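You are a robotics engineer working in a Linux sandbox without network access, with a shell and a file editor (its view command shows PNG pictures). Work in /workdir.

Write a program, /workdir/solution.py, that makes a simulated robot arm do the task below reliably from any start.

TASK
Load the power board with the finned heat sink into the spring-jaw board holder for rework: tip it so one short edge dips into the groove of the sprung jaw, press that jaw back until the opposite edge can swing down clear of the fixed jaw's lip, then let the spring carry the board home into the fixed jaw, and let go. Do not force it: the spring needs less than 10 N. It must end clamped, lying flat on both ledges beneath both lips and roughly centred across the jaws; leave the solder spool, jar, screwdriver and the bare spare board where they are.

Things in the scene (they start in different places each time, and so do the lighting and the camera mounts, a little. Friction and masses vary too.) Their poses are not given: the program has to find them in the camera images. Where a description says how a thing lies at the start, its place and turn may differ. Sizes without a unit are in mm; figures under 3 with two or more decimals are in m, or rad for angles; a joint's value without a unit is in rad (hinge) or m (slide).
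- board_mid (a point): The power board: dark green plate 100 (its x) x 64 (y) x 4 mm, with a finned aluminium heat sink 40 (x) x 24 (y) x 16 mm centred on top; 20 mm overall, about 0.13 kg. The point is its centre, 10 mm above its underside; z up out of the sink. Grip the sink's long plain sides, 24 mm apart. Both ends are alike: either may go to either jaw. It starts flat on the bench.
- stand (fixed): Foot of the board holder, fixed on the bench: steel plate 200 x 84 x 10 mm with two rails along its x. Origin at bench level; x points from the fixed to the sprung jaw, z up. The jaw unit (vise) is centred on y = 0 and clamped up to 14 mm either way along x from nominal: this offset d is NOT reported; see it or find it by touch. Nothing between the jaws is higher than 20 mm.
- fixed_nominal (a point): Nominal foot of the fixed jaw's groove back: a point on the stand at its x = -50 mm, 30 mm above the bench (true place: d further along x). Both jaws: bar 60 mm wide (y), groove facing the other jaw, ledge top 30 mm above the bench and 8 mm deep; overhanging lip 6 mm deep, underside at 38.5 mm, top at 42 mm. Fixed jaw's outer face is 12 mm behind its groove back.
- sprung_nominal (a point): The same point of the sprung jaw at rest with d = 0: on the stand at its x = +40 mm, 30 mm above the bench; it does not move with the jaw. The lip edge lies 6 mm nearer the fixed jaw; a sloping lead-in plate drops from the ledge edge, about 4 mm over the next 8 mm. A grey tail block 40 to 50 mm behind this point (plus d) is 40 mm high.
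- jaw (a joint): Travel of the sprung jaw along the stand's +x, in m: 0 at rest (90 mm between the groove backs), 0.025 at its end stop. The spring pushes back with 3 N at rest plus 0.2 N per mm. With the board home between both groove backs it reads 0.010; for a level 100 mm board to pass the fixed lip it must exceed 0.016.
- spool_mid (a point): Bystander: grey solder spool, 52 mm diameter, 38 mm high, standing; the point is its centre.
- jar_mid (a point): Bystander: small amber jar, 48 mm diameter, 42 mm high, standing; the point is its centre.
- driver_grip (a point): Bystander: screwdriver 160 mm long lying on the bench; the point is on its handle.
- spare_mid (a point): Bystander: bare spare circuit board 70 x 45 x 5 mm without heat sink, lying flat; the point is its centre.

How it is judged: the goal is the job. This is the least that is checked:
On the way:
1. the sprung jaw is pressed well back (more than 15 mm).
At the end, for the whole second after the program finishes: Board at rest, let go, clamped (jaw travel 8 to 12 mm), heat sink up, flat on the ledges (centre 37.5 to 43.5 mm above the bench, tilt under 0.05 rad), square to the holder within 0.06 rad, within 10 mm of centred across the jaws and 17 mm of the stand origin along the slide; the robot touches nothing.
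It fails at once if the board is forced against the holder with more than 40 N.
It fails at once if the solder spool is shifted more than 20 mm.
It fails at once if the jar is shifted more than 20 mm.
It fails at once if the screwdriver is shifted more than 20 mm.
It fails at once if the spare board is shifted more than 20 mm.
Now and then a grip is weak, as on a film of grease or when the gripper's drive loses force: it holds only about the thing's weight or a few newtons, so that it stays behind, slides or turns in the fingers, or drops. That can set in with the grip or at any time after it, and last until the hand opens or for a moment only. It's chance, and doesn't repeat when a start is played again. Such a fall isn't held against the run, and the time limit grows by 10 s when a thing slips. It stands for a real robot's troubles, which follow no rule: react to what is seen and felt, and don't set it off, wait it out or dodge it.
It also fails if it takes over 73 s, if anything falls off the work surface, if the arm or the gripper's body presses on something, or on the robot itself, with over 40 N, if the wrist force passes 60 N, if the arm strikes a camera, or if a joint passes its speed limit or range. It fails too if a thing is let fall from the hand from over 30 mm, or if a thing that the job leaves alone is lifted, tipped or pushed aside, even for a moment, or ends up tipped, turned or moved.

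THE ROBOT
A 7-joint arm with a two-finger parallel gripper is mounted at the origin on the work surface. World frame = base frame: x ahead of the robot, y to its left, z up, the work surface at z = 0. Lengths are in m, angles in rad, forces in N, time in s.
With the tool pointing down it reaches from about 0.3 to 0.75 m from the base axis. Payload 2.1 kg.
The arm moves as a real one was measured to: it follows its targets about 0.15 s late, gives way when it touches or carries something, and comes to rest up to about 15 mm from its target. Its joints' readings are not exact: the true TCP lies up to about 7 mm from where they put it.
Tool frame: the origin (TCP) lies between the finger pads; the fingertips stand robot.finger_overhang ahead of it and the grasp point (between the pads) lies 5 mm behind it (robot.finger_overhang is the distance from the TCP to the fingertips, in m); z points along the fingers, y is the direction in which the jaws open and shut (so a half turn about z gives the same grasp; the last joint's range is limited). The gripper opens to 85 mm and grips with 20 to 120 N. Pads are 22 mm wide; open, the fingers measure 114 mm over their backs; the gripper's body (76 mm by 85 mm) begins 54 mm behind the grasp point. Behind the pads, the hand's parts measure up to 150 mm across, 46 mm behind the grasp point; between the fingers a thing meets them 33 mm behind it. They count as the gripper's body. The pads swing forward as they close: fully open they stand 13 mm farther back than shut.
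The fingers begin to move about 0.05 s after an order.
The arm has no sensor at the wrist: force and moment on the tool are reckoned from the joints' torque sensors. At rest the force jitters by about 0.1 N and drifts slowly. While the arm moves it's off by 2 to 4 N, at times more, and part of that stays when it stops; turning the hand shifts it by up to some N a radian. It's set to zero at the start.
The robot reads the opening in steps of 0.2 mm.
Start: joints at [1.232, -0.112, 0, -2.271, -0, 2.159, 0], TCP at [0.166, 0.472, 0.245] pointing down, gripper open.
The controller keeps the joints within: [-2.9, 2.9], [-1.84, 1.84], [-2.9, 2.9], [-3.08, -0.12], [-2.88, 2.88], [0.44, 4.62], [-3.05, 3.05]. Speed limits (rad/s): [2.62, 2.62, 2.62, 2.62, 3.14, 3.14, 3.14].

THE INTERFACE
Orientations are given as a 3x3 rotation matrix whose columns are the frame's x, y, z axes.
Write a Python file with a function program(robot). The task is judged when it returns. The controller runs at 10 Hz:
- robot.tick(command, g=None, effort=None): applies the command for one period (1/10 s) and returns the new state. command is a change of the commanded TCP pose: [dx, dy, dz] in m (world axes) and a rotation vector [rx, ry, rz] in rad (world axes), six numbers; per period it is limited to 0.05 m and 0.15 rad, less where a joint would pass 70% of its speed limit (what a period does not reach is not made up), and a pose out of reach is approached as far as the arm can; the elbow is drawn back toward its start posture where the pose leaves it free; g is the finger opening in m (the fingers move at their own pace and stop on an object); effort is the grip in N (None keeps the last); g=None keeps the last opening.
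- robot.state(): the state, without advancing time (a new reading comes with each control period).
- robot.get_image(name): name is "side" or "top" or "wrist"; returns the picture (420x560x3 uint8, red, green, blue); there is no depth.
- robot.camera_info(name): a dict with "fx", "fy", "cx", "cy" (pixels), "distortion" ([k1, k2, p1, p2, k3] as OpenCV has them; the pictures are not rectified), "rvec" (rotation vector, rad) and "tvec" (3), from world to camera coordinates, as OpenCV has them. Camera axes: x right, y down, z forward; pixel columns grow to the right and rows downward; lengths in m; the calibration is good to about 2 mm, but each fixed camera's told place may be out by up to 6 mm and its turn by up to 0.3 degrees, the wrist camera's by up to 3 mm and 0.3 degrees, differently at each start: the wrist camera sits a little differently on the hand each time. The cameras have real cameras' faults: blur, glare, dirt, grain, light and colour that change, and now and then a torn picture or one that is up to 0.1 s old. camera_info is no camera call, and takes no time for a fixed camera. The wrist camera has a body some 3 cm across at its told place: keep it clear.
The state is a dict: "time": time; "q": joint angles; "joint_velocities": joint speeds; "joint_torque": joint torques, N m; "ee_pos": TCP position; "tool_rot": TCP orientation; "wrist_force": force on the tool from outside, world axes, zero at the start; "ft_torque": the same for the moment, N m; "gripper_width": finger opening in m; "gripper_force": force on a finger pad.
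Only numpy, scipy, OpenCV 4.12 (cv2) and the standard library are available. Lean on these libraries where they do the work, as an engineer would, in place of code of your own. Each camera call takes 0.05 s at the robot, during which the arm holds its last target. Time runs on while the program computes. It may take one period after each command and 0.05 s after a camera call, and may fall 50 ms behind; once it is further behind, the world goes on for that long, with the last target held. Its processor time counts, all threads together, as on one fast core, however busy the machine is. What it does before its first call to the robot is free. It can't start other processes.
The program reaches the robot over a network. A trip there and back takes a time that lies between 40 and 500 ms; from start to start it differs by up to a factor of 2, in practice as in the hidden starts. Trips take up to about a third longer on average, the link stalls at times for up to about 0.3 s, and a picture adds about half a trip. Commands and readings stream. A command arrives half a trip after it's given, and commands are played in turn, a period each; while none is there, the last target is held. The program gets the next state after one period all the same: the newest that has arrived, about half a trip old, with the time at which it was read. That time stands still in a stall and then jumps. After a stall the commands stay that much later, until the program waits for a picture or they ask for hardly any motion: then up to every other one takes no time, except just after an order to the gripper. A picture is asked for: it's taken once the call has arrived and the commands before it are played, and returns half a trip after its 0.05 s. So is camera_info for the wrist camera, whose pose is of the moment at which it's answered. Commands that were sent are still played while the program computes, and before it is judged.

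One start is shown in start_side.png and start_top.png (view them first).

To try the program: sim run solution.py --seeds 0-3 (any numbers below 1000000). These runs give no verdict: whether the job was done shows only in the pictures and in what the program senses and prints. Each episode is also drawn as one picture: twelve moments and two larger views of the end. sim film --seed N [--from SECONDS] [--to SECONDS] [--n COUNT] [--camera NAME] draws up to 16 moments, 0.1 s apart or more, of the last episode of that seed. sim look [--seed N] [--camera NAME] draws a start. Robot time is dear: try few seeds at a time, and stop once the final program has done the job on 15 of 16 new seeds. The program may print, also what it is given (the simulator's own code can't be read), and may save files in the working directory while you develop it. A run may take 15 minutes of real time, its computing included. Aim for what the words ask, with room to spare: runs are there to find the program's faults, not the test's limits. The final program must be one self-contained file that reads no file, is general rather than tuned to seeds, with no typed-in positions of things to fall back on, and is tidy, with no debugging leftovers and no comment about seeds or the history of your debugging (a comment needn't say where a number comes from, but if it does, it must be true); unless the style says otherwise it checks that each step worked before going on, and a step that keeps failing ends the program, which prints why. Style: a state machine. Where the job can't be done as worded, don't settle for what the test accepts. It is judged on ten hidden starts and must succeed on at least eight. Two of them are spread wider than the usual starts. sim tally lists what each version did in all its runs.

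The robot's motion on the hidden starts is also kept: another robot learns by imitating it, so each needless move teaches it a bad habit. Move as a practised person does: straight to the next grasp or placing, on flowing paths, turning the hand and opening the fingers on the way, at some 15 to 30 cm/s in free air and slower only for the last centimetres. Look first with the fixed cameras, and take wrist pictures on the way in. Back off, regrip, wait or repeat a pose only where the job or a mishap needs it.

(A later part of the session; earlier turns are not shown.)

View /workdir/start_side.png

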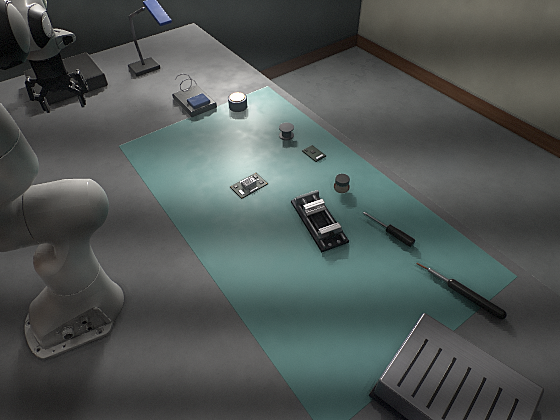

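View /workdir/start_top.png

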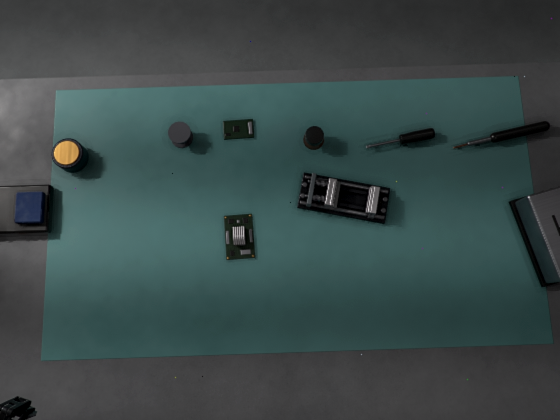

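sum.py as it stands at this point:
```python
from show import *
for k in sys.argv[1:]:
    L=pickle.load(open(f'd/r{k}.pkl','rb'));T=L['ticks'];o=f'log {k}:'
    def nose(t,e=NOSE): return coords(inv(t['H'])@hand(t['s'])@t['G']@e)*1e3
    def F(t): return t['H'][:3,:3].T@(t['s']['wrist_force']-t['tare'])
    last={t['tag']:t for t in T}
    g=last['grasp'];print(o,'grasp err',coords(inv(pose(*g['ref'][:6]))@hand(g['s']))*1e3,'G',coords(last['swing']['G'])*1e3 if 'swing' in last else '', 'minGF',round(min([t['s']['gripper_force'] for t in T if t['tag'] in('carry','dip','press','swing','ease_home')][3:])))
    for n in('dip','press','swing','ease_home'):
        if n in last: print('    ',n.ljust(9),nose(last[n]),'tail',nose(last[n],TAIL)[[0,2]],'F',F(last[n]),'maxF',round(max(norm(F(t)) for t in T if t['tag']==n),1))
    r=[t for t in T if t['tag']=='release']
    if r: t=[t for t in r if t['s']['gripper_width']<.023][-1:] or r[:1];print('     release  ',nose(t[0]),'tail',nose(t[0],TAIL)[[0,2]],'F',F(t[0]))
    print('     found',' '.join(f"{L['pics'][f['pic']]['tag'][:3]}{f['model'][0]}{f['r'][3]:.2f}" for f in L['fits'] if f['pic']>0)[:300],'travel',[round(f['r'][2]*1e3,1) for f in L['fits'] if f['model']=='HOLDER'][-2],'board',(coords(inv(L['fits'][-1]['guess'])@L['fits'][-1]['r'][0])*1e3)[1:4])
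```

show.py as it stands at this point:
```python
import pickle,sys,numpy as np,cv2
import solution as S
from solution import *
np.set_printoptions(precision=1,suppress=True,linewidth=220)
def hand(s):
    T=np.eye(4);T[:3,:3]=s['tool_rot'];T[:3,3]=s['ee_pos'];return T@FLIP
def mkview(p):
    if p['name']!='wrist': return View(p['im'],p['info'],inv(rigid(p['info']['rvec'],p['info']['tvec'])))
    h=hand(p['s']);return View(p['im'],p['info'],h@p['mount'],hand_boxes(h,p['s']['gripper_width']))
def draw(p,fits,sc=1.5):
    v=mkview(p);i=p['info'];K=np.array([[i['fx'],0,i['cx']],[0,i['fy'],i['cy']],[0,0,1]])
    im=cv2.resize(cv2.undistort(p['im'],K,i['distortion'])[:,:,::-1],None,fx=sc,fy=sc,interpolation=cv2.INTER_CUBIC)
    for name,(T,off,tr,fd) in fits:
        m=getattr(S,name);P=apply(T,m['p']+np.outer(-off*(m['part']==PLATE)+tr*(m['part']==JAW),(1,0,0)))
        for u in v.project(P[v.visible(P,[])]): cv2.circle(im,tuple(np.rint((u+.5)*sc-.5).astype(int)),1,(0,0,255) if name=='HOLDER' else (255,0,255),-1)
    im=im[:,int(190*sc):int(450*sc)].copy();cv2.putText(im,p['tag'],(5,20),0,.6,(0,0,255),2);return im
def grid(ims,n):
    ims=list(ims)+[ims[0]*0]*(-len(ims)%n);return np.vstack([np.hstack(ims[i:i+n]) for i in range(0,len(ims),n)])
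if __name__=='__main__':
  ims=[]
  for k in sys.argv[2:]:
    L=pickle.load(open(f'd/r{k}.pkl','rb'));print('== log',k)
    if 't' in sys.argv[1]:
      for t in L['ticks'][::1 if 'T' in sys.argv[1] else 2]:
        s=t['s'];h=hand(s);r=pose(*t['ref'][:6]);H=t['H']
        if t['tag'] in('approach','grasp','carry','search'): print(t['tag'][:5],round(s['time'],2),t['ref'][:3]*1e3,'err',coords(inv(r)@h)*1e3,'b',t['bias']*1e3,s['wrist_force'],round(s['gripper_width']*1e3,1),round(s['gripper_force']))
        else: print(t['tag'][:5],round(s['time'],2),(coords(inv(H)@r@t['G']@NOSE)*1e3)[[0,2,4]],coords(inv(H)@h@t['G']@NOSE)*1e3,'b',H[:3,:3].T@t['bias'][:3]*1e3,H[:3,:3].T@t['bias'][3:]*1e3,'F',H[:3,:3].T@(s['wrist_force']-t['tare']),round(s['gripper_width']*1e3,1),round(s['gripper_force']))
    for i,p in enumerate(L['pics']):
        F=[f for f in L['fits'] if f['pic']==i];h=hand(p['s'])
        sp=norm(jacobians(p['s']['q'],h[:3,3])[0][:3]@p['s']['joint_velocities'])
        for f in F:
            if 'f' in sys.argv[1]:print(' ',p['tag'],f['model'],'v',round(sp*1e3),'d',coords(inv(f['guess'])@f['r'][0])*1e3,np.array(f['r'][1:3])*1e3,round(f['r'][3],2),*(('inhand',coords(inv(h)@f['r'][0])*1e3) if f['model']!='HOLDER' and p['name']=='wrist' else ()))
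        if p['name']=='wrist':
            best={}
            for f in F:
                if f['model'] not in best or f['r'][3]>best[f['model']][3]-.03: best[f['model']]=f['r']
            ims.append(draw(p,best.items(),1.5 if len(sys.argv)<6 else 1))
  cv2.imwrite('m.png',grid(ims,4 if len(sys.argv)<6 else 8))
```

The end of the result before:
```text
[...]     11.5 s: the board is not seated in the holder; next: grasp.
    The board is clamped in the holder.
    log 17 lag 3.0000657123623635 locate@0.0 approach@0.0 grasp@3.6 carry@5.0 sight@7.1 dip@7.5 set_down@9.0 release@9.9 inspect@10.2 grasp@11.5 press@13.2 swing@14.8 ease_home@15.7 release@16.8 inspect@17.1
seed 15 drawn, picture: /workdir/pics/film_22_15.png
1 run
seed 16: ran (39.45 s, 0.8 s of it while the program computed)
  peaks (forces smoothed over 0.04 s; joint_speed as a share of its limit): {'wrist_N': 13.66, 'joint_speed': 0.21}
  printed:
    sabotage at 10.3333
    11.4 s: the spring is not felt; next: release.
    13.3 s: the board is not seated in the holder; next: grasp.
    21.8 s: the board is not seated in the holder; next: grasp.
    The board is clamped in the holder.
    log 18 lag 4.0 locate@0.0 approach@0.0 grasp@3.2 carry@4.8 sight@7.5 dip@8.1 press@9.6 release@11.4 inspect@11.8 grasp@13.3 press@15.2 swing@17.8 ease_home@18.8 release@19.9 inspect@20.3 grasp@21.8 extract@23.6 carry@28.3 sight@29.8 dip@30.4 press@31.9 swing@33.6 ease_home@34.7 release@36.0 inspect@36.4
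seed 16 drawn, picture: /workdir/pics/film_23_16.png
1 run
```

```bash
cd /workdir && python3 sum.py 17 18; python3 show.py tf 18 | sed -n '40,135p' | cut -c1-200;  python3 show.py f 18 | grep -E "inspect|press" | cut -c1-200
```

View /workdir/m.png

```text
log 17: grasp err [ 1.2  0.5 -4.6 14.  -6.5  4.4] G [  0.7  -1.4 -22.5   3.    5.8  -1.6] minGF 10
     dip       [-10.7   4.   28.8  14.3 254.3  11.4] tail [-107.4   53.9] F [-0.4 -1.1 -0.7] maxF 2.3
     press     [ 16.5  -2.5  32.8   1.  200.3  -4.2] tail [-81.5  52.7] F [-6.8  1.   8.4] maxF 10.9
     swing     [21.5 -3.5 30.1  0.6 87.3 -4.6] tail [-78.1  38.8] F [-7.  -0.8  4.8] maxF 12.7
     ease_home [11.2 -0.3 30.3  2.2  4.7 -3. ] tail [-88.8  30.8] F [-0.5 -2.1  5.3] maxF 8.9
     release   [11.2  0.1 30.4  3.7 -4.7 -3.1] tail [-88.8  30. ] F [-0.1 -1.6  5.5]
     found appB0.81 sigB0.74 sigH0.80 insH0.83 insH0.82 insH0.80 insB0.55 insB0.89 insB0.37 insB0.89 insB0.62 insB0.89 insB0.54 insB0.90 preB0.69 preH0.82 insH0.85 insH0.85 insH0.85 insB0.89 travel 9.3 board [-3.7  2.3  8. ]
log 18: grasp err [  2.5  -1.3  -3.    5.3 -11.    9.3] G [ -9.1   0.7 -19.8  16.9  81.7  -2. ] minGF 0
     dip       [-12.8   2.1  30.6   4.  260.7   8.1] tail [-109.4   56.4] F [ 1.7 -1.3  1.1] maxF 3.7
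     press     [ 17.   -0.5  31.2  -1.5 205.7  -0.2] tail [-80.9  51.6] F [-3.4 -1.6  3.6] maxF 10.1
     swing     [20.7 -1.3 30.   0.  92.7  5.2] tail [-78.9  39.2] F [-4.6 -0.9  3.6] maxF 10.9
     ease_home [11.5 -0.3 30.8  1.  -0.8  4.7] tail [-88.5  30.7] F [ 2.7 -1.7  3.3] maxF 9.4
     release   [11.5 -0.2 31.   0.9 -5.   4.7] tail [-88.5  30.5] F [ 3.4 -1.4  4.4]
     found appB0.82 sigB0.67 sigH0.76 insH0.73 insH0.72 insH0.65 insB0.42 insB0.75 insB0.47 insB0.76 insB0.25 insB0.75 insB0.47 insB0.76 preB0.72 preH0.81 insH0.74 insH0.79 insH0.79 insB0.50 insB0.61 insB0.61 insB0.58 insB0.23 insB0.56 insB0.45 insB0.61 sigB0.78 sigH0.83 sigH0.84 preB0.78 preH0.77 insH0.66 ins travel 9.3 board [-0.8  3.1 -0.7]
press 9.72 [ -3.4  30.  256.9] [-11.    4.2  29.8   5.7 257.3  12.9] b [-0.4  0.8  3.8] [ 0.6 -0.3  3.3] F [-0.8  1.   1.8] 21.8 83
press 9.93 [ -0.   30.  241.7] [ -7.4   4.   29.8  11.9 257.2  12.3] b [-0.5 -0.   3.8] [ 0.6 -0.3  3.3] F [-1.8  0.2  3.6] 21.8 83
press 10.12 [  4.5  30.  229.2] [ -2.1   4.   29.8  16.5 252.4  11.8] b [-0.5 -0.5  3.8] [ 0.6 -0.3  3.3] F [-0.4  0.1  1.8] 21.8 83
press 10.33 [ 10.5  30.  215. ] [ -0.1   3.   29.7  13.3 239.1  11.7] b [-0.5 -0.8  3.8] [ 0.6 -0.3  3.3] F [-3.2  0.1  1.5] 21.8 83
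press 10.52 [ 16.5  30.  200.8] [  1.8   2.6  29.7  11.9 230.4  11.7] b [-0.5 -0.8  3.8] [ 0.6 -0.3  3.3] F [-3.7  1.6  1.7] 21.8 83
press 10.72 [ 20.4  30.  191.4] [  9.3   2.5  29.7  10.9 216.   11.7] b [-0.4 -0.8  3.8] [ 0.6 -0.3  3.3] F [-3.   0.1  2.7] 24.3 1
press 10.93 [ 21.  30. 190.] [ 26.3   1.3  31.5  10.6 188.3   7.8] b [-1.1 -0.8  3.8] [ 0.6 -0.3  3.3] F [0.2 0.3 2.4] 24.3 0
relea 11.61 [ 21.  30. 190.] [ 30.    0.9  31.4   3.9 173.6   6.9] b [-0.4  1.   3.8] [ 0.6 -0.3  3.3] F [ 0.3 -0.7  1.6] 24.3 0
relea 11.81 [ 21.  30. 190.] [ 30.    0.9  31.4   4.  173.5   6.9] b [-0.4  1.   3.8] [ 0.6 -0.3  3.3] F [-0.1 -0.9  1.6] 33.8 0
inspe 12.0 [ 21.   40.9 190. ] [ 27.9   0.5  31.4   0.7 173.5   6.9] b [-0.4  1.   3.8] [ 0.6 -0.3  3.3] F [0.3 0.8 2.7] 46.0 0
inspe 12.21 [ 21.8  64.  175.9] [ 23.7  -0.1  31.4  -5.6 173.5   6.9] b [-1.8  1.1  3.4] [-0.4  4.1  3.6] F [1.4 0.4 3.2] 46.0 0
inspe 12.41 [26.4 86.1 94.7] [ 24.2  -2.7  39.1  -7.3 171.4  -1.8] b [-1.8  1.1  3.4] [-1.   8.2  4.9] F [ 0.1 -0.1  2. ] 46.0 0
inspe 12.61 [30.7 92.8 13.5] [ 23.4  -4.5  66.   -5.5 168.9  -9.3] b [-1.8  1.1  3.4] [-1.   9.1  5.1] F [0.1 1.  1. ] 46.0 0
inspe 12.8 [31.4 93.4 -0.6] [ 24.8  -3.8  89.4  -0.7 111.3 -11.4] b [-1.8  1.1  3.4] [-1.   9.1  5.1] F [0.7 0.  2.3] 46.0 0
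grasp 13.66 [656.9 -35.3 112.9] err [  6.6   0.4   3.5  14.6 -67.5  20.5] b [-0.3 -1.3  2.7 -9.2 -1.5  4.4] [ 2.  -0.8  0.9] 46.0 0
grasp 13.85 [653.4 -49.2  99.3] err [  17.8   -1.5   20.1   24.7 -178.6   38.9] b [ 0.1 -1.4  2.4 -9.3 -2.2  3.8] [ 1.5 -0.8  0.6] 46.0 0
grasp 14.06 [653.  -55.7  78.5] err [  10.6   -2.1   38.    25.  -132.8   32.7] b [ 0.1 -1.4  2.4 -9.3 -2.2  3.8] [ 0.4 -0.6  0.6] 46.0 0
grasp 14.26 [653.1 -59.   62.7] err [  2.8   3.5  39.1  13.3 -20.7  16.9] b [ 0.1 -1.4  2.4 -9.3 -2.2  3.8] [-0.7 -0.5  1.8] 46.0 0
grasp 14.45 [653.1 -59.5  60.3] err [ 1.1  3.7 18.4 11.9  4.8 10. ] b [ 0.1 -1.4  2.4 -9.3 -2.5  3.8] [ 0.7 -1.3 -0.6] 46.0 0
grasp 14.66 [653.1 -59.5  60.3] err [-1.   2.6  0.5  8.4  4.1  6.1] b [ 0.1 -1.4  2.4 -9.2 -4.3  2.6] [-1.2 -0.2  0.8] 46.0 0
grasp 14.86 [653.1 -59.5  60.3] err [-0.7  2.  -2.1  8.6  3.2  3.7] b [ 0.1 -1.4  2.4 -9.2 -4.3  2.6] [ 0.2 -1.2  2.5] 46.0 0
grasp 15.05 [653.1 -59.5  60.3] err [-0.6  1.6 -2.   8.6  2.7  2. ] b [ 0.1 -1.4  2.4 -9.2 -4.3  2.6] [ 0.5 -0.6  1.6] 39.0 0
press 15.26 [ -2.7  29.5 207.4] [ -4.1  -0.4  28.7 -11.6 203.8 -40.1] b [-1.2 -0.4  2.4] [-5.5  8.5  2.6] F [-0.2 -1.6 -1.7] 21.2 79
press 15.45 [  0.1  27.9 232.6] [ -4.1  -0.4  28.7 -11.6 203.8 -40.1] b [-1.1 -0.4  2.4] [-5.5  8.5  2.6] F [-0.5 -1.8 -1.7] 21.2 79
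press 15.65 [  4.5  27.5 229.2] [ -4.   -0.4  28.7 -10.2 205.2 -39. ] b [-1.  -0.4  2.4] [-5.5  8.5  2.6] F [-0.7 -1.7 -0. ] 21.2 79
press 15.86 [ 10.5  27.5 215. ] [ -2.4   0.3  28.1   6.6 227.5 -13. ] b [-1.  -0.4  2.4] [-5.5  8.5  2.6] F [-5.  -0.2  0.1] 21.2 79
press 16.06 [ 16.5  27.5 200.8] [  1.8   1.4  27.5  14.2 233.2   0.7] b [-0.9 -0.4  2.4] [-5.5  8.5  2.6] F [-7.5  1.   1.2] 21.2 79
press 16.24 [ 20.4  27.5 191.4] [  5.3   1.8  27.4  16.  228.9   1.3] b [-0.5 -0.4  2.4] [-5.5  8.5  2.6] F [-7.2  0.2  1.2] 21.2 79
press 16.45 [ 21.   27.5 190. ] [ 11.9   2.   27.7  13.3 216.3   1.3] b [ 0.3 -0.4  2.4] [-5.5  6.1  2.6] F [-6.8 -1.1  0.4] 21.2 79
press 16.65 [ 21.   27.5 190. ] [ 15.5   1.9  27.7   9.9 207.4   1.6] b [ 0.9 -0.4  2.4] [-5.5  3.5  2.6] F [-9.  -1.   0.9] 21.2 79
press 17.32 [ 20.4  29.9 170.8] [ 15.7   3.8  30.    1.8 176.9   3.4] b [ 3.  -1.   2.4] [-5.5 -1.4  2.6] F [-9.4 -0.2  1.8] 21.2 79
press 17.53 [ 21.  30. 177.] [ 15.8   3.8  30.    1.8 176.9   3.3] b [ 3.9 -1.2  2.4] [-5.5 -3.4  2.6] F [-9.2  0.1  1.4] 21.2 79
press 17.73 [ 21.  30. 177.] [ 17.7   3.6  30.    4.  175.4   2.9] b [ 4.3 -1.3  2.4] [-5.5 -3.6  2.6] F [-9.   1.6  1.1] 21.2 79
swing 17.93 [ 21.   30.  172.9] [ 19.4   3.5  30.1   6.5 176.4   4.8] b [ 4.6 -2.   2.4] [-5.5 -3.6  2.6] F [-10.3   1.3   1.1] 21.2 79
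swing 18.13 [ 21.1  30.  145.4] [ 19.7   3.5  30.    7.  176.6   5.4] b [ 4.7 -3.   2.4] [-5.5 -3.6  2.6] F [-10.    1.4   1.8] 21.2 79
swing 18.33 [ 21.1  30.  105.9] [ 19.7   3.5  30.    6.8 176.6   5.5] b [ 5.  -3.6  2.4] [-5.5 -3.6  2.6] F [-10.5   1.9   1.8] 21.2 79
swing 18.52 [21.  30.  70.4] [ 19.9   3.7  30.1   3.2 156.7  10. ] b [ 5.2 -4.3  2.4] [-5.5 -3.6  2.6] F [-8.7  0.7  2.4] 21.2 79
swing 18.73 [21. 30. 55.] [ 19.5   3.9  30.1   3.6 113.3  16.6] b [ 5.4 -5.1  2.4] [-5.5 -3.6  2.6] F [-9.2  1.4  0.2] 21.2 79
ease_ 18.93 [20.5 30.  53.9] [19.1  4.  30.   4.7 77.  19.9] b [ 5.6 -5.9  2.4] [-5.5 -3.6  2.6] F [-7.2  3.   1.8] 21.2 79
ease_ 19.13 [17.5 30.  47.1] [19.1  4.1 30.1  4.8 61.3 21.3] b [ 5.5 -6.6  2.4] [-5.5 -3.6  2.6] F [-8.7  2.5  1.1] 21.2 79
ease_ 19.32 [13.5 29.8 31.7] [19.4  4.1 30.1  5.1 60.9 21.3] b [ 5.4 -6.6  2.4] [-8.6 -3.6  2.6] F [-8.2  2.6  0.4] 21.2 79
ease_ 19.53 [10.5 29.5 11.1] [18.8  4.1 29.9  4.7 54.5 22.1] b [ 5.2 -6.7  2.4] [-9.2 -3.6  2.6] F [-6.1  1.9  0.6] 21.2 79
ease_ 19.73 [10.  29.2 -3.7] [15.9  4.2 29.7  3.8 36.1 23.8] b [ 5.1 -6.7  2.4] [-9.2 -3.6  2.6] F [-4.1  2.7  0.2] 21.2 80
ease_ 19.93 [ 10.  29. -10.] [10.9  4.2 30.1  7.6 18.1 24.7] b [ 4.9 -6.7  2.4] [-9.4 -3.6  2.6] F [-1.   4.6  4.9] 21.2 80
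relea 20.13 [ 10.  29. -10.] [11.   4.3 30.7  8.1  4.  25.9] b [ 4.9 -6.7  2.4] [-9.4 -3.6  2.6] F [-0.6  3.   5.5] 21.2 80
relea 20.33 [ 10.  29. -10.] [11.6  2.8 30.8  5.9 -3.1 20. ] b [ 4.9 -6.7  2.4] [-9.4 -3.6  2.6] F [ 0.1 -1.2 -0.3] 29.6 0
inspe 20.53 [ 10.   41.9 -10. ] [ 14.2  -2.5  32.1   3.6 -10.    1. ] b [ 4.9 -6.7  2.4] [-9.4 -3.6  2.6] F [-0.8 -2.3 -1.7] 46.0 0
inspe 20.73 [ 11.8  68.7 -11.4] [ 14.1  -2.9  32.2   2.9 -10.5  -0.3] b [ 3.6 -5.9  1.5] [-9.4 -3.6  2.6] F [-0.9 -1.9 -1. ] 46.0 0
inspe 20.93 [ 21.9  91.1 -19.1] [ 14.3  -5.5  37.9   2.9 -11.2  -8.8] b [ 3.3 -5.8  1.4] [-9.4 -3.6  2.6] F [-0.5 -0.7 -2.9] 46.0 0
inspe 21.13 [ 32.   95.1 -26.9] [ 15.2  -8.8  66.8   2.5 -13.1 -20.9] b [ 3.3 -5.8  1.4] [-7.6 -3.6  2.6] F [-0.4 -1.3 -1.5] 46.0 0
inspe 21.33 [ 33.7  95.2 -28.3] [ 24.4  -6.1  94.9   8.1 -23.7 -19.5] b [ 3.3 -5.8  1.4] [-5.3 -3.6  2.6] F [-1.  -1.4  0.5] 46.0 0
grasp 22.18 [658.3 -31.5 111.4] err [  7.8  -4.6   4.2  21.5 -66.  -38.9] b [ 3.8  1.   0.9  2.3 -1.3 -4.3] [-1.6 -0.1  0.4] 46.0 0
grasp 22.38 [656.8 -37.8  92.8] err [  11.8   -3.8   23.9   29.9 -125.8  -65.7] b [ 2.7  0.4  0.7  2.   0.4 -7.2] [-1.8 -1.3 -0.7] 46.0 0
grasp 22.56 [655.1 -40.7  67.2] err [  6.9  -1.5  46.2  19.2 -88.4 -33.8] b [ 2.7  0.4  0.7  2.   0.4 -7.2] [-0.7 -1.   0.9] 46.0 0
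grasp 22.77 [653.7 -42.8  48.2] err [  5.   -0.8  43.7   6.9 -21.5   2.8] b [ 2.7  0.4  0.7  2.   0.4 -7.2] [ 0.  -0.3  0.9] 46.0 0
grasp 22.97 [653.5 -43.1  45.2] err [  2.5   0.1  18.7   5.  -12.3  13.9] b [ 2.7  0.4  0.7 -0.  -0.3 -7.3] [-0.1 -0.6  1.6] 46.0 0
grasp 23.17 [653.5 -43.1  45.2] err [  2.   -0.6  -1.1   4.3 -10.6  13.1] b [ 2.7  0.4  0.7 -0.8 -1.2 -7.3] [ 0.3 -0.7  0.4] 46.0 0
grasp 23.36 [653.5 -43.1  45.2] err [  2.5  -1.3  -4.4   4.8 -11.1  10.8] b [ 2.7  0.4  0.7 -0.8 -1.2 -7.3] [ 1.2 -1.1  0. ] 46.0 0
grasp 23.56 [653.5 -43.1  45.2] err [  2.5  -1.3  -3.    5.3 -11.    9.3] b [ 2.7  0.4  0.7 -0.8 -1.2 -7.3] [-10.1   2.5   6. ] 24.1 9
extra 23.77 [ 15.3  20.5 131.2] [ 17.    4.2  18.6   4.3 122.1  63.6] b [-0.4 -2.6  0.7] [-1.3  4.6 -7.3] F [ 0.7  0.1 -0.1] 22.0 82
extra 23.98 [ 17.2  19.7 127.9] [ 17.    4.2  18.6   4.4 122.1  63.6] b [-0.9 -2.6  0.7] [-1.3  6.1 -7.3] F [ 0.6  0.1 -0.4] 22.0 82
extra 24.17 [ 19.3  18.7 124.3] [ 17.    4.2  18.5   4.4 122.1  63.6] b [-1.1 -2.6  0.7] [-1.3  7.2 -7.3] F [-0.1 -0.  -0.1] 22.0 82
extra 24.38 [ 20.8  18.1 121.7] [ 17.2   4.2  18.5   4.7 122.1  63.5] b [-1.1 -2.6  0.7] [-1.3  7.6 -7.3] F [-2.5  1.8  1.7] 22.0 82
extra 24.57 [ 21.   18.  121.3] [ 17.5   4.2  18.5   5.  122.1  64.3] b [-1.1 -2.6  0.7] [-1.3  7.6 -7.3] F [-5.7  3.1  2.2] 22.0 82
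extra 24.77 [ 21.   18.  121.3] [ 17.7   4.2  18.4   5.3 122.4  66.4] b [-0.5 -2.6  0.7] [-1.3  7.6 -7.3] F [-6.9  2.7  3.3] 22.0 82
extra 24.97 [ 21.   18.  121.3] [ 17.7   4.2  18.4   5.4 122.5  67. ] b [ 0.6 -2.6  0.7] [-1.3  7.6 -7.3] F [-7.   3.2  3. ] 22.0 82
extra 25.17 [ 21.   18.  121.3] [ 17.7   4.2  18.4   5.4 122.5  67. ] b [ 1.3 -2.6  0.7] [-1.3  7.6 -7.3] F [-7.3  3.   3. ] 22.0 82
extra 25.38 [ 21.   18.  121.3] [ 18.    4.1  18.4   5.7 122.3  67.1] b [ 2.1 -2.6  0.7] [-1.3  7.6 -7.3] F [-8.7  3.9  3.2] 22.0 82
extra 25.57 [ 21.1  18.  145.1] [ 18.6   4.1  18.3   6.5 122.1  67.4] b [ 2.7 -2.6  0.7] [-1.3  7.6 -7.3] F [-8.2  3.7  2.7] 22.0 82
extra 25.77 [ 21.2  17.9 200. ] [ 19.3   4.1  18.3   7.6 122.2  67.6] b [ 3.  -2.6  0.7] [-1.3  7.6 -7.3] F [-8.6  3.5  2.4] 22.0 82
extra 25.97 [ 21.1  17.9 261. ] [ 21.2   4.2  17.7  10.1 133.   69.3] b [ 3.1 -2.6  0.7] [-1.3  7.6 -7.3] F [-9.7  1.4  0.7] 22.0 82
extra 26.18 [ 21.   18.  303.5] [ 22.5   3.9  17.1  11.6 181.5  72.4] b [ 3.1 -2.6  0.7] [-1.3  7.6 -7.3] F [-8.9  3.2  2.7] 22.0 83
extra 26.38 [ 20.   18.  312.1] [ 25.4   3.7  17.5  14.9 249.4  72.6] b [ 2.9 -2.6  0.7] [-1.3  7.6 -7.3] F [-7.7  2.2  0.3] 22.0 83
extra 26.57 [ 13.4  18.  327.2] [ 25.2   3.5  17.2  16.3 293.6  74.3] b [ 2.9 -2.6  0.7] [-1.3  7.6 -7.3] F [-7.5  3.1  0.8] 22.0 83
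extra 26.77 [  2.9  18.  350.9] [ 24.1   3.4  17.1  16.  303.6  74.9] b [ 2.9 -2.6  0.7] [-1.3  7.6 -7.3] F [-7.   1.5  0.5] 22.0 83
extra 26.98 [ -8.3  18.  376.3] [ 16.9   3.4  16.9  15.3 316.7  76.8] b [ 2.9 -2.6  0.7] [-1.3  7.6 -7.3] F [-5.3  3.2  1.8] 22.0 83
extra 27.16 [-17.3  18.  396.5] [  8.1   3.4  16.7  14.7 336.9  77.4] b [ 2.9 -2.6  0.7] [-1.3  7.6 -7.3] F [-2.7  4.4  2.1] 22.0 83
extra 27.37 [-21.   18.  404.8] [ -2.2   3.4  16.4  13.6 361.1  76. ] b [ 2.9 -2.6  0.7] [-1.3  7.6 -7.3] F [0.9 3.3 2.7] 22.0 83
extra 27.57 [-21.   19.9 404.8] [ -8.3   3.4  16.5  12.6 378.7  74.3] b [ 2.9 -2.6  0.7] [-1.3  7.6 -7.3] F [0.6 4.2 1.7] 22.0 83
extra 27.77 [-21.   24.3 404.8] [-14.3   3.3  16.6  12.6 390.1  74.4] b [ 2.9 -2.6  0.7] [-1.3  7.6 -7.3] F [1.8 3.6 3.2] 22.0 83
extra 27.98 [-21.   29.1 404.8] [-14.4   3.3  16.7  13.7 392.   74.1] b [ 2.9 -2.6  0.7] [-1.3  7.6 -7.3] F [0.8 2.6 1.5] 22.0 83
extra 28.18 [-21.   32.5 404.8] [-14.8   2.7  18.6  12.8 392.7  72.5] b [ 2.9 -2.6  0.7] [-1.3  7.6 -7.3] F [-0.2  2.6 -0.3] 22.0 83
carry 28.38 [650.9 -70.   69.4] err [  8.9  -4.   -6.4   7.1 -12.1  -2. ] b [ 3.   2.5  0.7 -7.7 -0.2 -7.3] [-0.1 -0.9 -0.6] 22.0 83
carry 28.57 [650.9 -70.   75.7] err [  9.8  -4.5  -8.6   5.2 -12.2  -3. ] b [ 3.   2.5  0.7 -7.7 -0.2 -7.3] [-0.7 -0.7 -0.8] 22.0 83
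carry 28.77 [651.5 -66.8  83.5] err [  9.2  -4.7 -16.7   4.5  -1.1   2. ] b [  1.1  -0.1   2.1 -12.4   0.5  -7.9] [ 0.4 -0.3 -1.3] 22.0 83
carry 28.98 [653.  -58.8  87.7] err [  0.5  -4.5 -19.    1.1  26.   12.9] b [  1.   -0.4   2.7 -14.1   0.7  -8. ] [-0.7 -1.4 -1.4] 22.0 83
carry 29.17 [654.9 -48.3  88.4] err [-13.2  -5.  -12.6  -4.2  59.3  21.1] b [  1.   -0.4   2.7 -14.1   0.7  -8. ] [-0.1 -0.3 -1.5] 22.0 83
carry 29.37 [656.9 -37.9  89.1] err [-20.2  -3.   -7.2  -5.3  81.3  29.6] b [  0.6  -0.4   2.7 -14.1   0.7  -8. ] [ 0.2 -1.3 -0.3] 22.0 83
carry 29.57 [658.3 -29.9  89.7] err [-16.8  -0.6  -6.   -7.5  79.4  34.2] b [  0.6  -0.4   2.7 -14.1   0.7  -8. ] [-0.1 -1.2  0.2] 22.0 83
carry 29.77 [658.9 -26.7  89.9] err [-10.2  -0.7  -4.8 -10.2  59.1  24.9] b [  0.6  -0.4   2.7 -13.7   0.6  -8. ] [-0.2 -1.6 -0.8] 22.0 83
dip 30.45 [ 20.2  59.2 297.7] [ 20.6   1.2  57.9   0.4 318.    8.2] b [-0.1 -0.5  3. ] [-1.8  7.9 -4.3] F [0.3 0.  0.3] 22.0 83
dip 30.65 [ 10.9  59.4 287. ] [ 20.8   1.3  57.9   0.6 317.9   8.3] b [ 0.1 -0.4  3.4] [-2.4  2.4 -0.4] F [0.3 0.1 0.3] 22.0 83
dip 30.85 [ -1.7  58.5 272.5] [ 19.7   1.   57.9   2.1 314.    7.7] b [ 0.1 -0.4  3.5] [-2.5  0.5  0.8] F [ 1.  -0.9  1. ] 22.0 83
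dip 31.05 [-11.   50.8 261.7] [  8.9   0.2  58.2   2.1 298.4   7.6] b [ 0.1 -0.4  3.5] [-2.5 -0.6  0.9] F [ 3.3 -0.8  0.4] 22.0 83
dip 31.25 [-12.5  40.2 260. ] [ -5.8  -0.3  57.9  -1.4 279.3   7.8] b [ 0.1 -0.4  3.5] [-2.5 -0.6  0.9] F [ 2.5 -1.2 -0.1] 22.0 83
dip 31.45 [-11.9  32.  260. ] [-14.3   1.4  51.7  -3.8 265.7   8.4] b [ 0.1 -0.4  3.5] [-2.5 -0.6  0.9] F [ 2.4 -2.2  0.9] 22.0 83
  inspect HOLDER v 20 d [ 1.4  1.3  2.  -7.9 -0.8 -0.2] [ 1.8 -0.1] 0.73
  inspect HOLDER v 20 d [ 1.3  1.4  1.8 -7.7 -0.8 -0.2] [1.7 0.2] 0.72
  inspect HOLDER v 20 d [ 1.4  1.5  2.3 -6.1 -0.6 -0.5] [ 1.8 23.4] 0.65
  inspect BOARD v 20 d [  0.3   0.2   1.9 -33.7   3.1   0.3] [0. 0.] 0.42 inhand [-21.3  -0.2 -83.1 -46.2  -2.7  -6.7]
  inspect BOARD v 20 d [ -3.4  -3.7  37.8 -27.8 198.7 -35.2] [0. 0.] 0.75 inhand [-34.6  -0.7 -77.3 -33.6 194.1 -41.8]
  inspect BOARD v 20 d [  0.    0.4  16.4   4.7 400.  -43.7] [0. 0.] 0.47 inhand [-36.4 -17.7 -98.5  -2.5 395.6 -50.9]
  inspect BOARD v 20 d [ -3.5  -3.7  20.  -27.9 199.9 -37.4] [0. 0.] 0.76 inhand [-34.6  -0.8 -77.1 -33.6 195.3 -44. ]
  inspect BOARD v 20 d [  1.3  -1.4  -7.4 -12.9 129.1 -43.7] [0. 0.] 0.25 inhand [  -70.9   -11.7  -104.6 -1456.8   121.9   -40.1]
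  inspect BOARD v 20 d [ -0.    0.8   4.1 -28.  201.3 -39.8] [0. 0.] 0.75 inhand [-34.6  -0.8 -76.9 -33.8 196.7 -46.5]
  inspect BOARD v 20 d [ -2.4  -0.7   6.7  -6.7 162.1 -64.9] [0. 0.] 0.47 inhand [-53.4  -0.2 -74.5 -12.2 157.6 -71.6]
  inspect BOARD v 20 d [-0.1 -0.1  0.3 -0.2  2.7 -4. ] [0. 0.] 0.76 inhand [-34.7  -0.8 -76.8 -34.  197.9 -48.2]
  press BOARD v 2 d [-1.7  1.3 -5.4  0.3 53.4  1.6] [0. 0.] 0.72 inhand [ -1.3   1.3 -25.2   0.3  51.1   1.6]
  press HOLDER v 2 d [-0.4 -0.7 -1.8  5.  -0.6  0.1] [ 3.4 21. ] 0.81
  inspect HOLDER v 6 d [-1.8 -0.2 -0.2 -4.4 -0.3 -0.2] [ 3.7 -7.9] 0.74
  inspect HOLDER v 6 d [-1.7 -0.3 -0.2 -5.3 -0.2  0.1] [ 3.8 15.8] 0.79
  inspect HOLDER v 6 d [-1.8 -0.2 -0.2 -5.3 -0.2  0.1] [ 3.7 15.9] 0.79
  inspect BOARD v 6 d [ -0.1   2.4   1.7 -42.3  -1.4   0.9] [0. 0.] 0.5 inhand [-30.8   8.4 -84.  -63.5   4.9  12.2]
  inspect BOARD v 6 d [  1.1  -4.2  24.2 -11.6 121.   50.8] [0. 0.] 0.61 inhand [-23.4  10.1 -91.4 -22.9 128.9  62.9]
  inspect BOARD v 6 d [ -15.4   -0.2   24.1 -141.7  119.7   52.2] [0. 0.] 0.61 inhand [-23.3  10.2 -91.6 -22.1 127.6  64.3]
  inspect BOARD v 6 d [  0.6  -0.3   6.7 -12.9 121.1  46.8] [0. 0.] 0.58 inhand [-23.4  10.  -90.9 -24.2 128.9  58.8]
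  inspect BOARD v 6 d [ -4.9  -2.4   2.8 102.3 241.6 111.1] [0. 0.] 0.23 inhand [  -31.8    22.5   -94.6 -1351.6   255.    106.2]
  inspect BOARD v 6 d [ -0.6  -2.2   2.3 -86.4 -94.7  -5.2] [0. 0.] 0.56 inhand [ -32.4    7.   -79.3 -100.2  -86.     6.2]
  inspect BOARD v 6 d [  3.4   3.2  -6.8  19.2 141.2  68.2] [0. 0.] 0.45 inhand [-44.3  10.6 -88.3   8.2 148.7  80.5]
  inspect BOARD v 6 d [-0.2 -0.2  0.9 -3.   3.4 -5.4] [0. 0.] 0.61 inhand [-23.5  10.  -90.7 -24.9 131.2  58.5]
  press BOARD v 1 d [ 0.4 -0.1 -0.2  1.6 14.   0.1] [0. 0.] 0.78 inhand [ -9.    0.7 -19.   16.9  64.3  -2. ]
  press HOLDER v 1 d [ 1.7  1.1 -1.9  1.8  0.2  0.1] [ 3.5 21. ] 0.77
  inspect HOLDER v 1 d [ 3.5 -0.6 -0.2 -8.3 -0.3 -0. ] [ 1.4 -0.2] 0.66
  inspect HOLDER v 1 d [-6.7 -0.6  0.6 -9.  -0.5 -0.1] [3.9 9.3] 0.84
  inspect HOLDER v 1 d [-6.7 -0.6  0.5 -8.9 -0.5 -0.1] [3.9 9.5] 0.84
  inspect BOARD v 1 d [ 0.1 -0.8  3.1 -0.7  2.5  0.7] [0. 0.] 0.89 inhand [-35.   -1.5 -85.  -18.   12.6   6.1]
```

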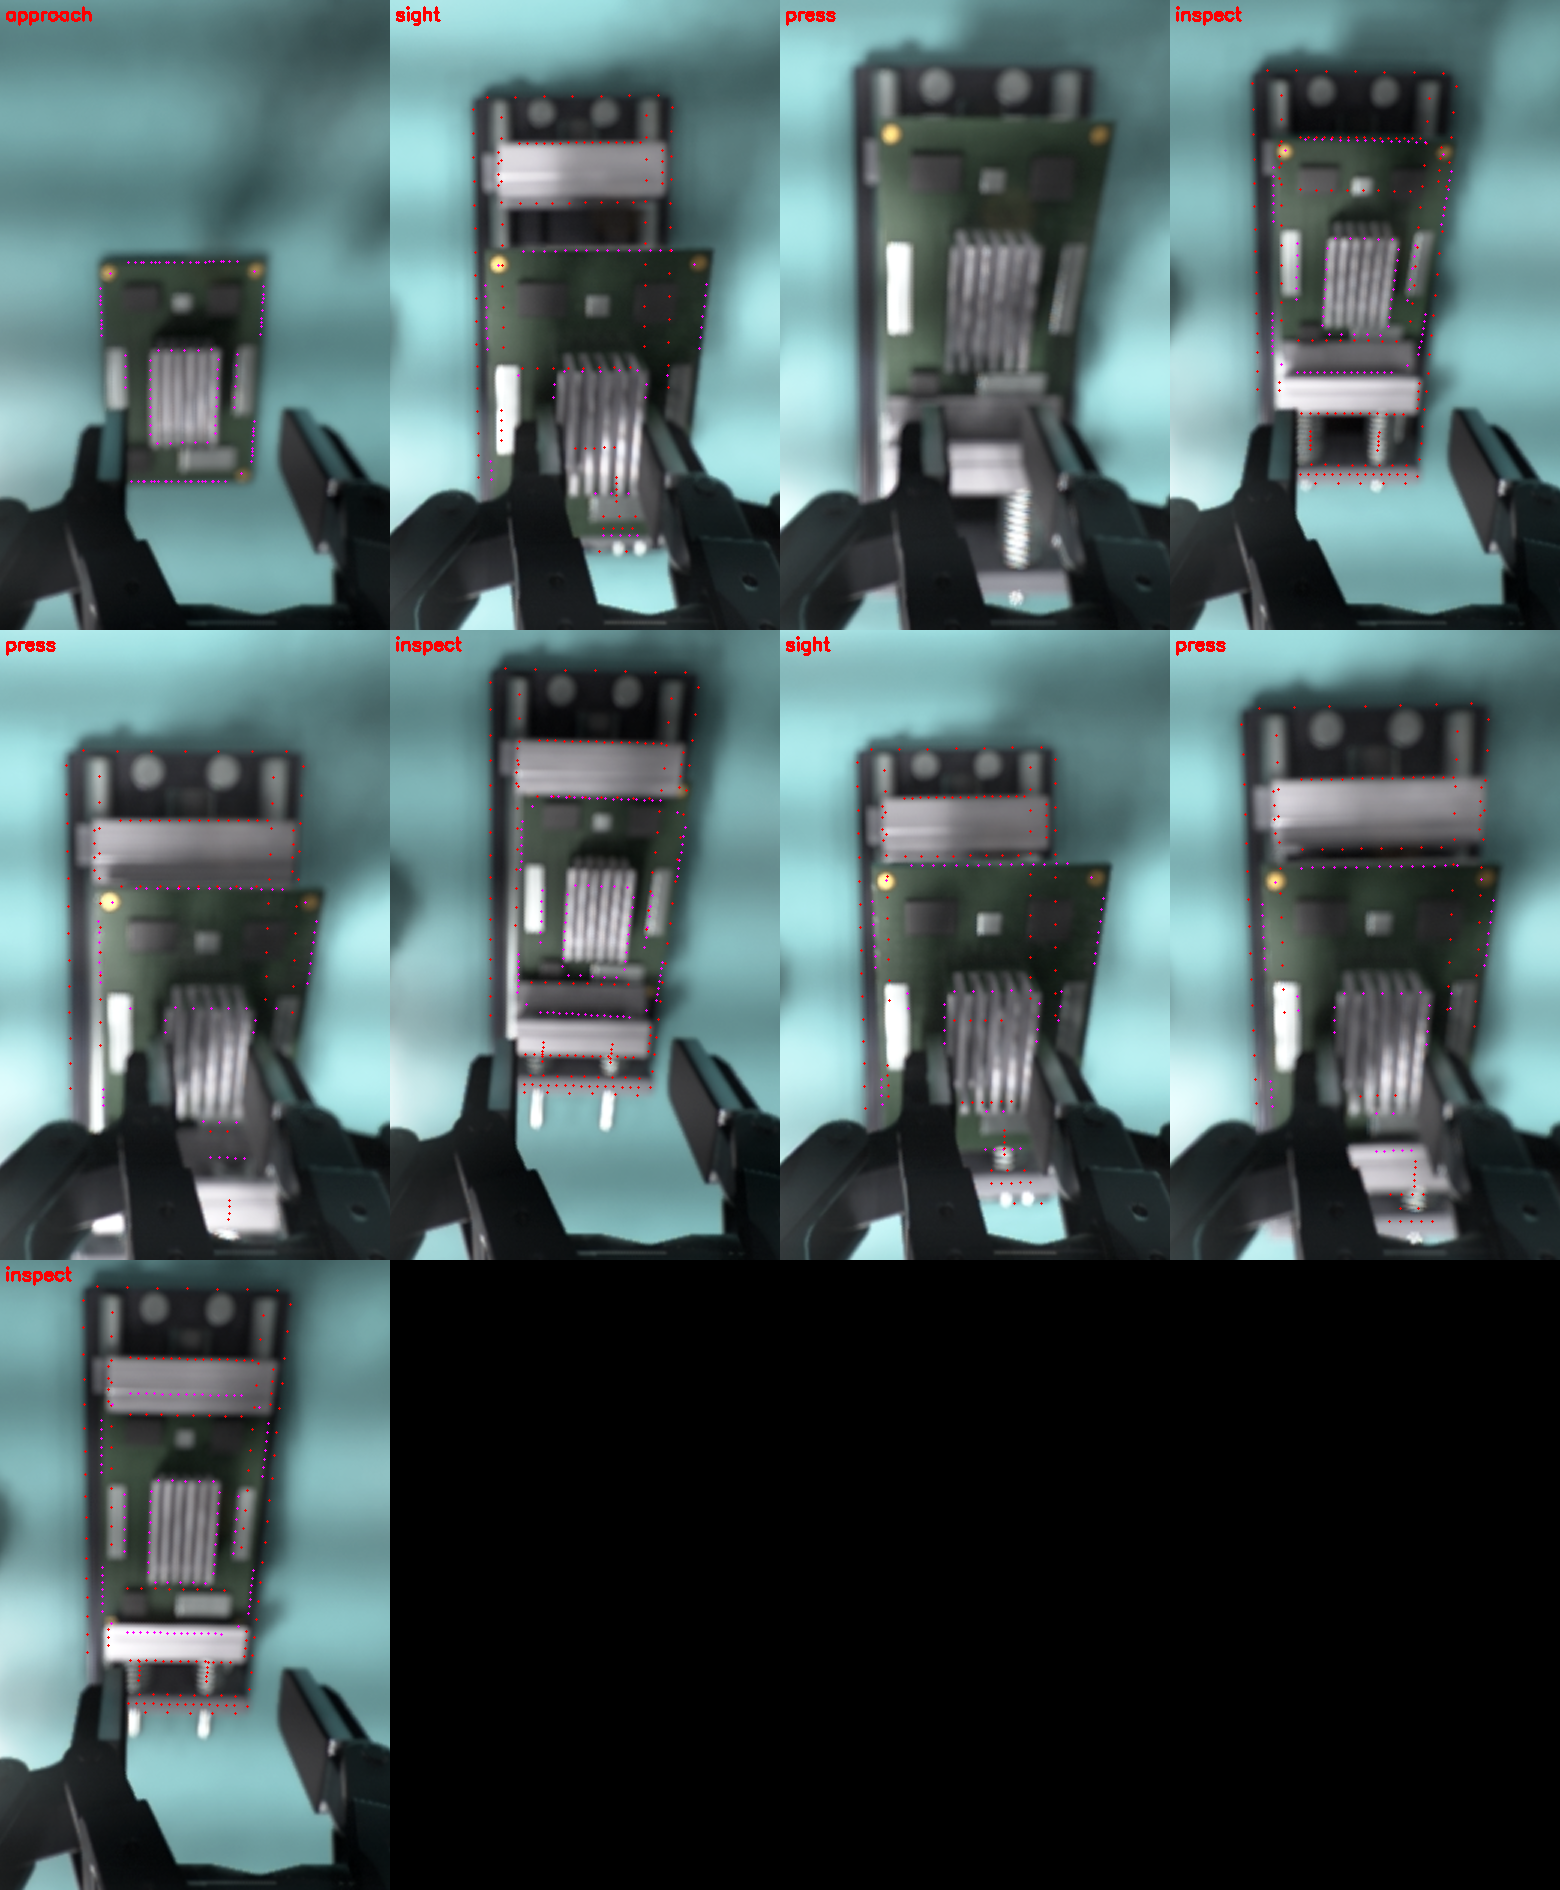

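```bash
cd /workdir && cat > lp.py <<'E'
from show import *
for k in sys.argv[1:]:
    L=pickle.load(open(f'd/r{k}.pkl','rb'))
    for i,p in enumerate(L['pics']):
        F=[f for f in L['fits'] if f['pic']==i]
        if p['tag']=='inspect' and len(F)>5:
            H=max([f for f in F if f['model']=='HOLDER'],key=lambda f:f['r'][3]);B=max([f for f in F if f['model']!='HOLDER'],key=lambda f:f['r'][3])
            T=inv(H['r'][0])@B['r'][0]
            if T[0,0]<0:T=T@HALF_TURN
            print(k,i,coords(T@NOSE)*1e3,'tail',coords(T@TAIL)[:3]*1e3,round(H['r'][2]*1e3,1))
E
python3 lp.py $(seq 9 18); python3 show.py t 17 | sed -n '38,75p' | cut -c1-200
```

```text
11 3 [ 94.3 -23.7  36.5   5.9  64.2  -6.1] tail [ -5.5 -24.3  42.9] -0.2
12 3 [  10.1   16.7   46.8  269.1 -307.  -180.6] tail [-81.8  -8.6  16.5] 9.5
13 4 [ -5.1  -1.7  25.9 -19.6 235.7 -10.8] tail [-102.4    0.2   49.3] 1.3
13 6 [  8.4  -3.7  18.6   3.1 162.6  -0.2] tail [-90.3  -4.   34.8] 16.2
13 8 [  9.2  -5.3  17.5  -1.7 149.8 -20.8] tail [-89.7  -5.1  32.4] 16.6
13 9 [ 10.   -1.7  30.5 -23.9   5.    0.4] tail [-89.9   0.7  31. ] 16.0
13 10 [ 17.2  -1.1  28.5 -12.7  91.7 -20.3] tail [-82.4   0.1  37.6] 21.1
14 4 [ -4.   -1.5  26.9  -9.2 223.7   4.1] tail [-101.5   -0.6   49.1] 2.8
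14 6 [ -5.1  -1.1  24.2  -2.7 274.    6.6] tail [-101.4   -0.8   51.2] 2.9
16 3 [-14.1  -0.6  29.7  -1.6 202.8  14.9] tail [-112.    -0.5   49.9] -0.9
16 5 [ -3.7  -1.   25.6  -1.4 199.5   6.3] tail [-101.7   -0.8   45.4] -0.0
17 3 [ -1.7  -2.   33.3  10.3 137.1  -1.4] tail [-100.8   -3.    46.9] -0.9
18 4 [ -4.   -1.5  28.  -19.7 201.  -36.8] tail [-102.     0.5   48. ] -0.1
18 6 [ 16.9   4.1  18.1  -2.3 121.7  52.6] tail [-82.3   4.4  30.2] 15.9
dip 8.97 [ -4.6  30.1 260. ] [-10.7   4.   28.8  14.3 254.3  11.4] b [ 0.5 -0.7  3.1] [-3.2 -3.8  4.6] F [-0.4 -1.1 -0.7] 23.7 10
set_d 9.18 [ -3.5  30.  246.5] [ -5.9   2.1  29.7  14.1 251.6   6.6] b [ 0.5 -1.2  3.1] [-3.2 -4.   4.6] F [ 0.5 -1.5 -0.2] 23.7 10
set_d 9.38 [ -2.   30.  215.4] [ -1.5   2.1  29.4  18.3 248.2   6.3] b [ 0.5 -1.2  3.1] [-3.2 -3.8  4.6] F [ 0.2  0.2 -0.9] 23.7 10
set_d 9.57 [ -0.3  30.  180.7] [ -3.2   0.7  29.6   4.2 232.5   5.8] b [ 0.5 -1.4  3.1] [-3.2 -3.8  4.6] F [ 0.6 -0.7 -1.2] 23.7 10
set_d 9.78 [  0.8  30.  156.6] [ -2.    0.2  29.4   1.  197.2   7.6] b [ 0.5 -1.4  3.1] [-3.2 -3.8  4.6] F [-0.4  0.   0.3] 23.7 10
relea 9.97 [  1.   30.  152.9] [ -0.5  -0.3  29.4   0.9 165.2   8.4] b [ 0.5 -1.4  3.1] [-3.2 -3.8  4.6] F [-0.3 -0.7  1. ] 23.7 10
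relea 10.18 [  1.   30.  152.9] [  0.1  -0.6  29.6   1.1 152.3   7.6] b [ 0.5 -1.4  3.1] [-3.2 -3.8  4.6] F [1.7 0.6 2.6] 33.2 0
inspe 10.37 [  1.   41.  152.9] [  1.2  -1.1  31.    2.  150.6   5.2] b [ 0.5 -1.4  3.1] [-3.2 -3.8  4.6] F [ 0.1 -0.5  0.5] 46.0 0
inspe 10.57 [  3.5  64.2 140.4] [  1.7  -2.1  33.    1.3 148.8   1.5] b [ 0.5 -1.4  3.1] [-3.5 -3.8  4.6] F [-0.  -0.8 -0.4] 46.0 0
inspe 10.78 [17.9 86.3 68.1] [  2.3  -5.2  49.8  -1.  146.2  -9.3] b [ 0.5 -1.4  3.1] [-3.2 -3.5  4.6] F [ 1.3  0.8 -0.6] 46.0 0
inspe 10.97 [31.9 92.8 -4.1] [ 11.   -5.9  79.7  -2.1 103.7 -12.3] b [ 0.5 -1.4  3.1] [-3.1 -3.5  4.6] F [-1.2  0.3  0.6] 46.0 0
inspe 11.18 [ 34.3  93.5 -16.7] [ 27.6  -5.   97.8   3.   19.1 -13. ] b [ 0.5 -1.4  3.1] [-3.1 -3.5  4.6] F [-1.2 -0.6  1.8] 46.0 0
grasp 12.01 [ 468.6 -151.4  112.2] err [ 13.4   0.7   5.3   2.  -76.    0.1] b [ 1.5 -0.3  0.9 -0.1 -3.4  4.6] [-0.1 -1.9  1.2] 46.0 0
grasp 12.22 [ 463.  -165.    98.9] err [  21.9    0.4   20.8   10.5 -123.9   -2. ] b [ 1.5 -0.4  0.4 -0.7 -3.1  4.6] [-1.   1.1  3.3] 46.0 0
grasp 12.42 [ 462.  -167.6   78.6] err [  5.3   1.8  30.2  12.5 -28.    1.7] b [ 1.5 -0.4  0.4 -0.7 -3.1  4.6] [-0.6  1.1  2.6] 46.0 0
grasp 12.62 [ 461.2 -169.5   63.5] err [ 1.3  2.2 24.5 12.5 -4.5  7.7] b [ 1.5 -0.4  0.4 -0.7 -3.1  4.6] [-1.2 -0.4  1.4] 46.0 0
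grasp 12.82 [ 461.1 -169.8   61.2] err [ 1.4  1.6  5.3 12.  -7.6  8.9] b [ 1.5 -0.4  0.4 -1.6 -4.3  2.9] [ 0.1 -0.4  0.5] 46.0 0
grasp 13.02 [ 461.1 -169.8   61.2] err [ 1.1  1.4 -4.9 15.9 -6.8  7.7] b [ 1.5 -0.4  0.4 -1.6 -4.3  2.9] [-0.6  0.1  1.4] 46.0 0
grasp 13.22 [ 461.1 -169.8   61.2] err [ 1.2  0.5 -4.6 14.  -6.5  4.4] b [ 1.5 -0.4  0.4 -1.6 -4.3  2.9] [-2.3  1.   9.7] 22.2 69
press 13.41 [ -1.2  32.6 191.8] [ -1.7  -1.3  33.8  24.  136.9   3.6] b [ 0.1 -1.6  0.6] [-4.6  1.2  1. ] F [-0.1  1.3 -1. ] 22.0 80
press 13.62 [  2.2  27.5 234.8] [ -2.3  -1.8  33.2  21.8 150.8  -0.6] b [ 0.  -1.6  0.6] [-4.6  1.6  0.6] F [-2.3  2.4  2.4] 22.0 81
press 13.82 [  7.4  27.5 222.4] [  2.5  -2.3  32.8  12.5 207.5  -5.3] b [ 0.  -1.6  0.6] [-4.6  1.6  0.6] F [-4.9 -0.1  8.5] 22.0 82
press 14.02 [ 13.6  27.5 207.6] [  6.8  -2.4  32.8  12.  219.7  -5.3] b [-0.5 -1.6  0.6] [-4.6  4.5  0.6] F [-4.7  2.2  8.2] 22.0 82
press 14.22 [ 18.8  27.5 195.2] [  8.3  -2.4  32.9   5.4 214.9  -5. ] b [-0.5 -1.6  0.6] [-4.6  4.5  0.6] F [-6.8  1.6  7.5] 22.0 81
press 14.42 [ 21.   27.5 190. ] [ 14.2  -2.5  32.8   1.4 205.2  -4.4] b [-0.5 -1.6  0.6] [-4.6  4.5  0.6] F [-5.5  0.7  8.4] 22.0 81
swing 14.93 [ 21.7  24.8 184.9] [ 18.7  -4.   30.    2.2 195.   -4.8] b [ 0.4 -1.1  0.1] [-4.6  4.   0.6] F [-7.1  1.6  8.3] 22.0 81
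swing 15.12 [ 21.6  26.  154.7] [ 18.7  -4.   30.    2.1 194.7  -4.8] b [ 1.3 -0.5 -0.4] [-4.6  3.5  0.6] F [-7.3  1.6  8. ] 22.0 81
swing 15.32 [ 21.4  27.7 111.1] [ 21.   -3.9  29.9   2.  179.   -4.4] b [ 1.7 -0.2 -0.6] [-4.6  3.5  0.6] F [-7.3  1.2  7.7] 22.0 81
swing 15.53 [21.1 29.3 72. ] [ 21.9  -3.7  30.    1.6 134.3  -4.2] b [ 1.7  0.2 -0.6] [-4.6  3.5  0.6] F [-8.5  0.7  7.9] 22.0 81
swing 15.73 [21. 30. 55.] [21.5 -3.5 30.1  0.6 87.3 -4.6] b [ 1.7  0.5 -0.6] [-4.6  3.5  0.6] F [-7.  -0.8  4.8] 22.0 81
ease_ 15.93 [19.3 30.  51.1] [21.1 -3.3 30.2 -0.3 58.  -5.4] b [ 1.7  1.1 -0.6] [-4.6  3.5  0.6] F [-6.9 -0.9  5.3] 22.0 81
ease_ 16.13 [15.5 30.  40.8] [20.8 -3.2 30.3 -0.9 54.4 -5.7] b [ 1.7  1.9 -0.6] [-4.6  3.5  0.6] F [-6.1 -0.7  5.5] 22.0 81
ease_ 16.33 [11.7 29.7 21.3] [18.1 -2.5 30.2 -2.1 50.2 -4.9] b [ 1.7  2.  -0.6] [-4.6  3.5  0.6] F [-5.  -0.7  5.3] 22.0 81
ease_ 16.53 [10.  29.3  2.7] [14.2 -1.5 30.1 -1.8 34.5 -4.1] b [ 1.7  2.  -0.6] [-4.6  3.5  0.6] F [-5.  -0.9  5.4] 22.0 81
ease_ 16.73 [10.  29.  -8.3] [11.2 -0.7 30.2  0.7 12.8 -2.9] b [ 1.7  2.  -0.6] [-4.6  3.5  0.6] F [-1.3 -2.3  4.9] 22.0 81
relea 16.93 [ 10.  29. -10.] [11.2 -0.  30.3  3.2 -1.  -3. ] b [ 1.7  2.  -0.6] [-4.6  3.5  0.6] F [-1.  -2.6  4.1] 22.0 81
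relea 17.13 [ 10.  29. -10.] [11.1  1.6 29.2  2.8 -5.9  0.2] b [ 1.7  2.  -0.6] [-4.6  3.5  0.6] F [0.1 0.7 3. ] 31.5 1
inspe 17.33 [ 10.   41.7 -10. ] [11.2  4.5 27.5  2.6 -5.9  5.1] b [ 1.7  2.  -0.6] [-4.6  3.5  0.6] F [0.4 1.6 2.9] 46.0 2
```

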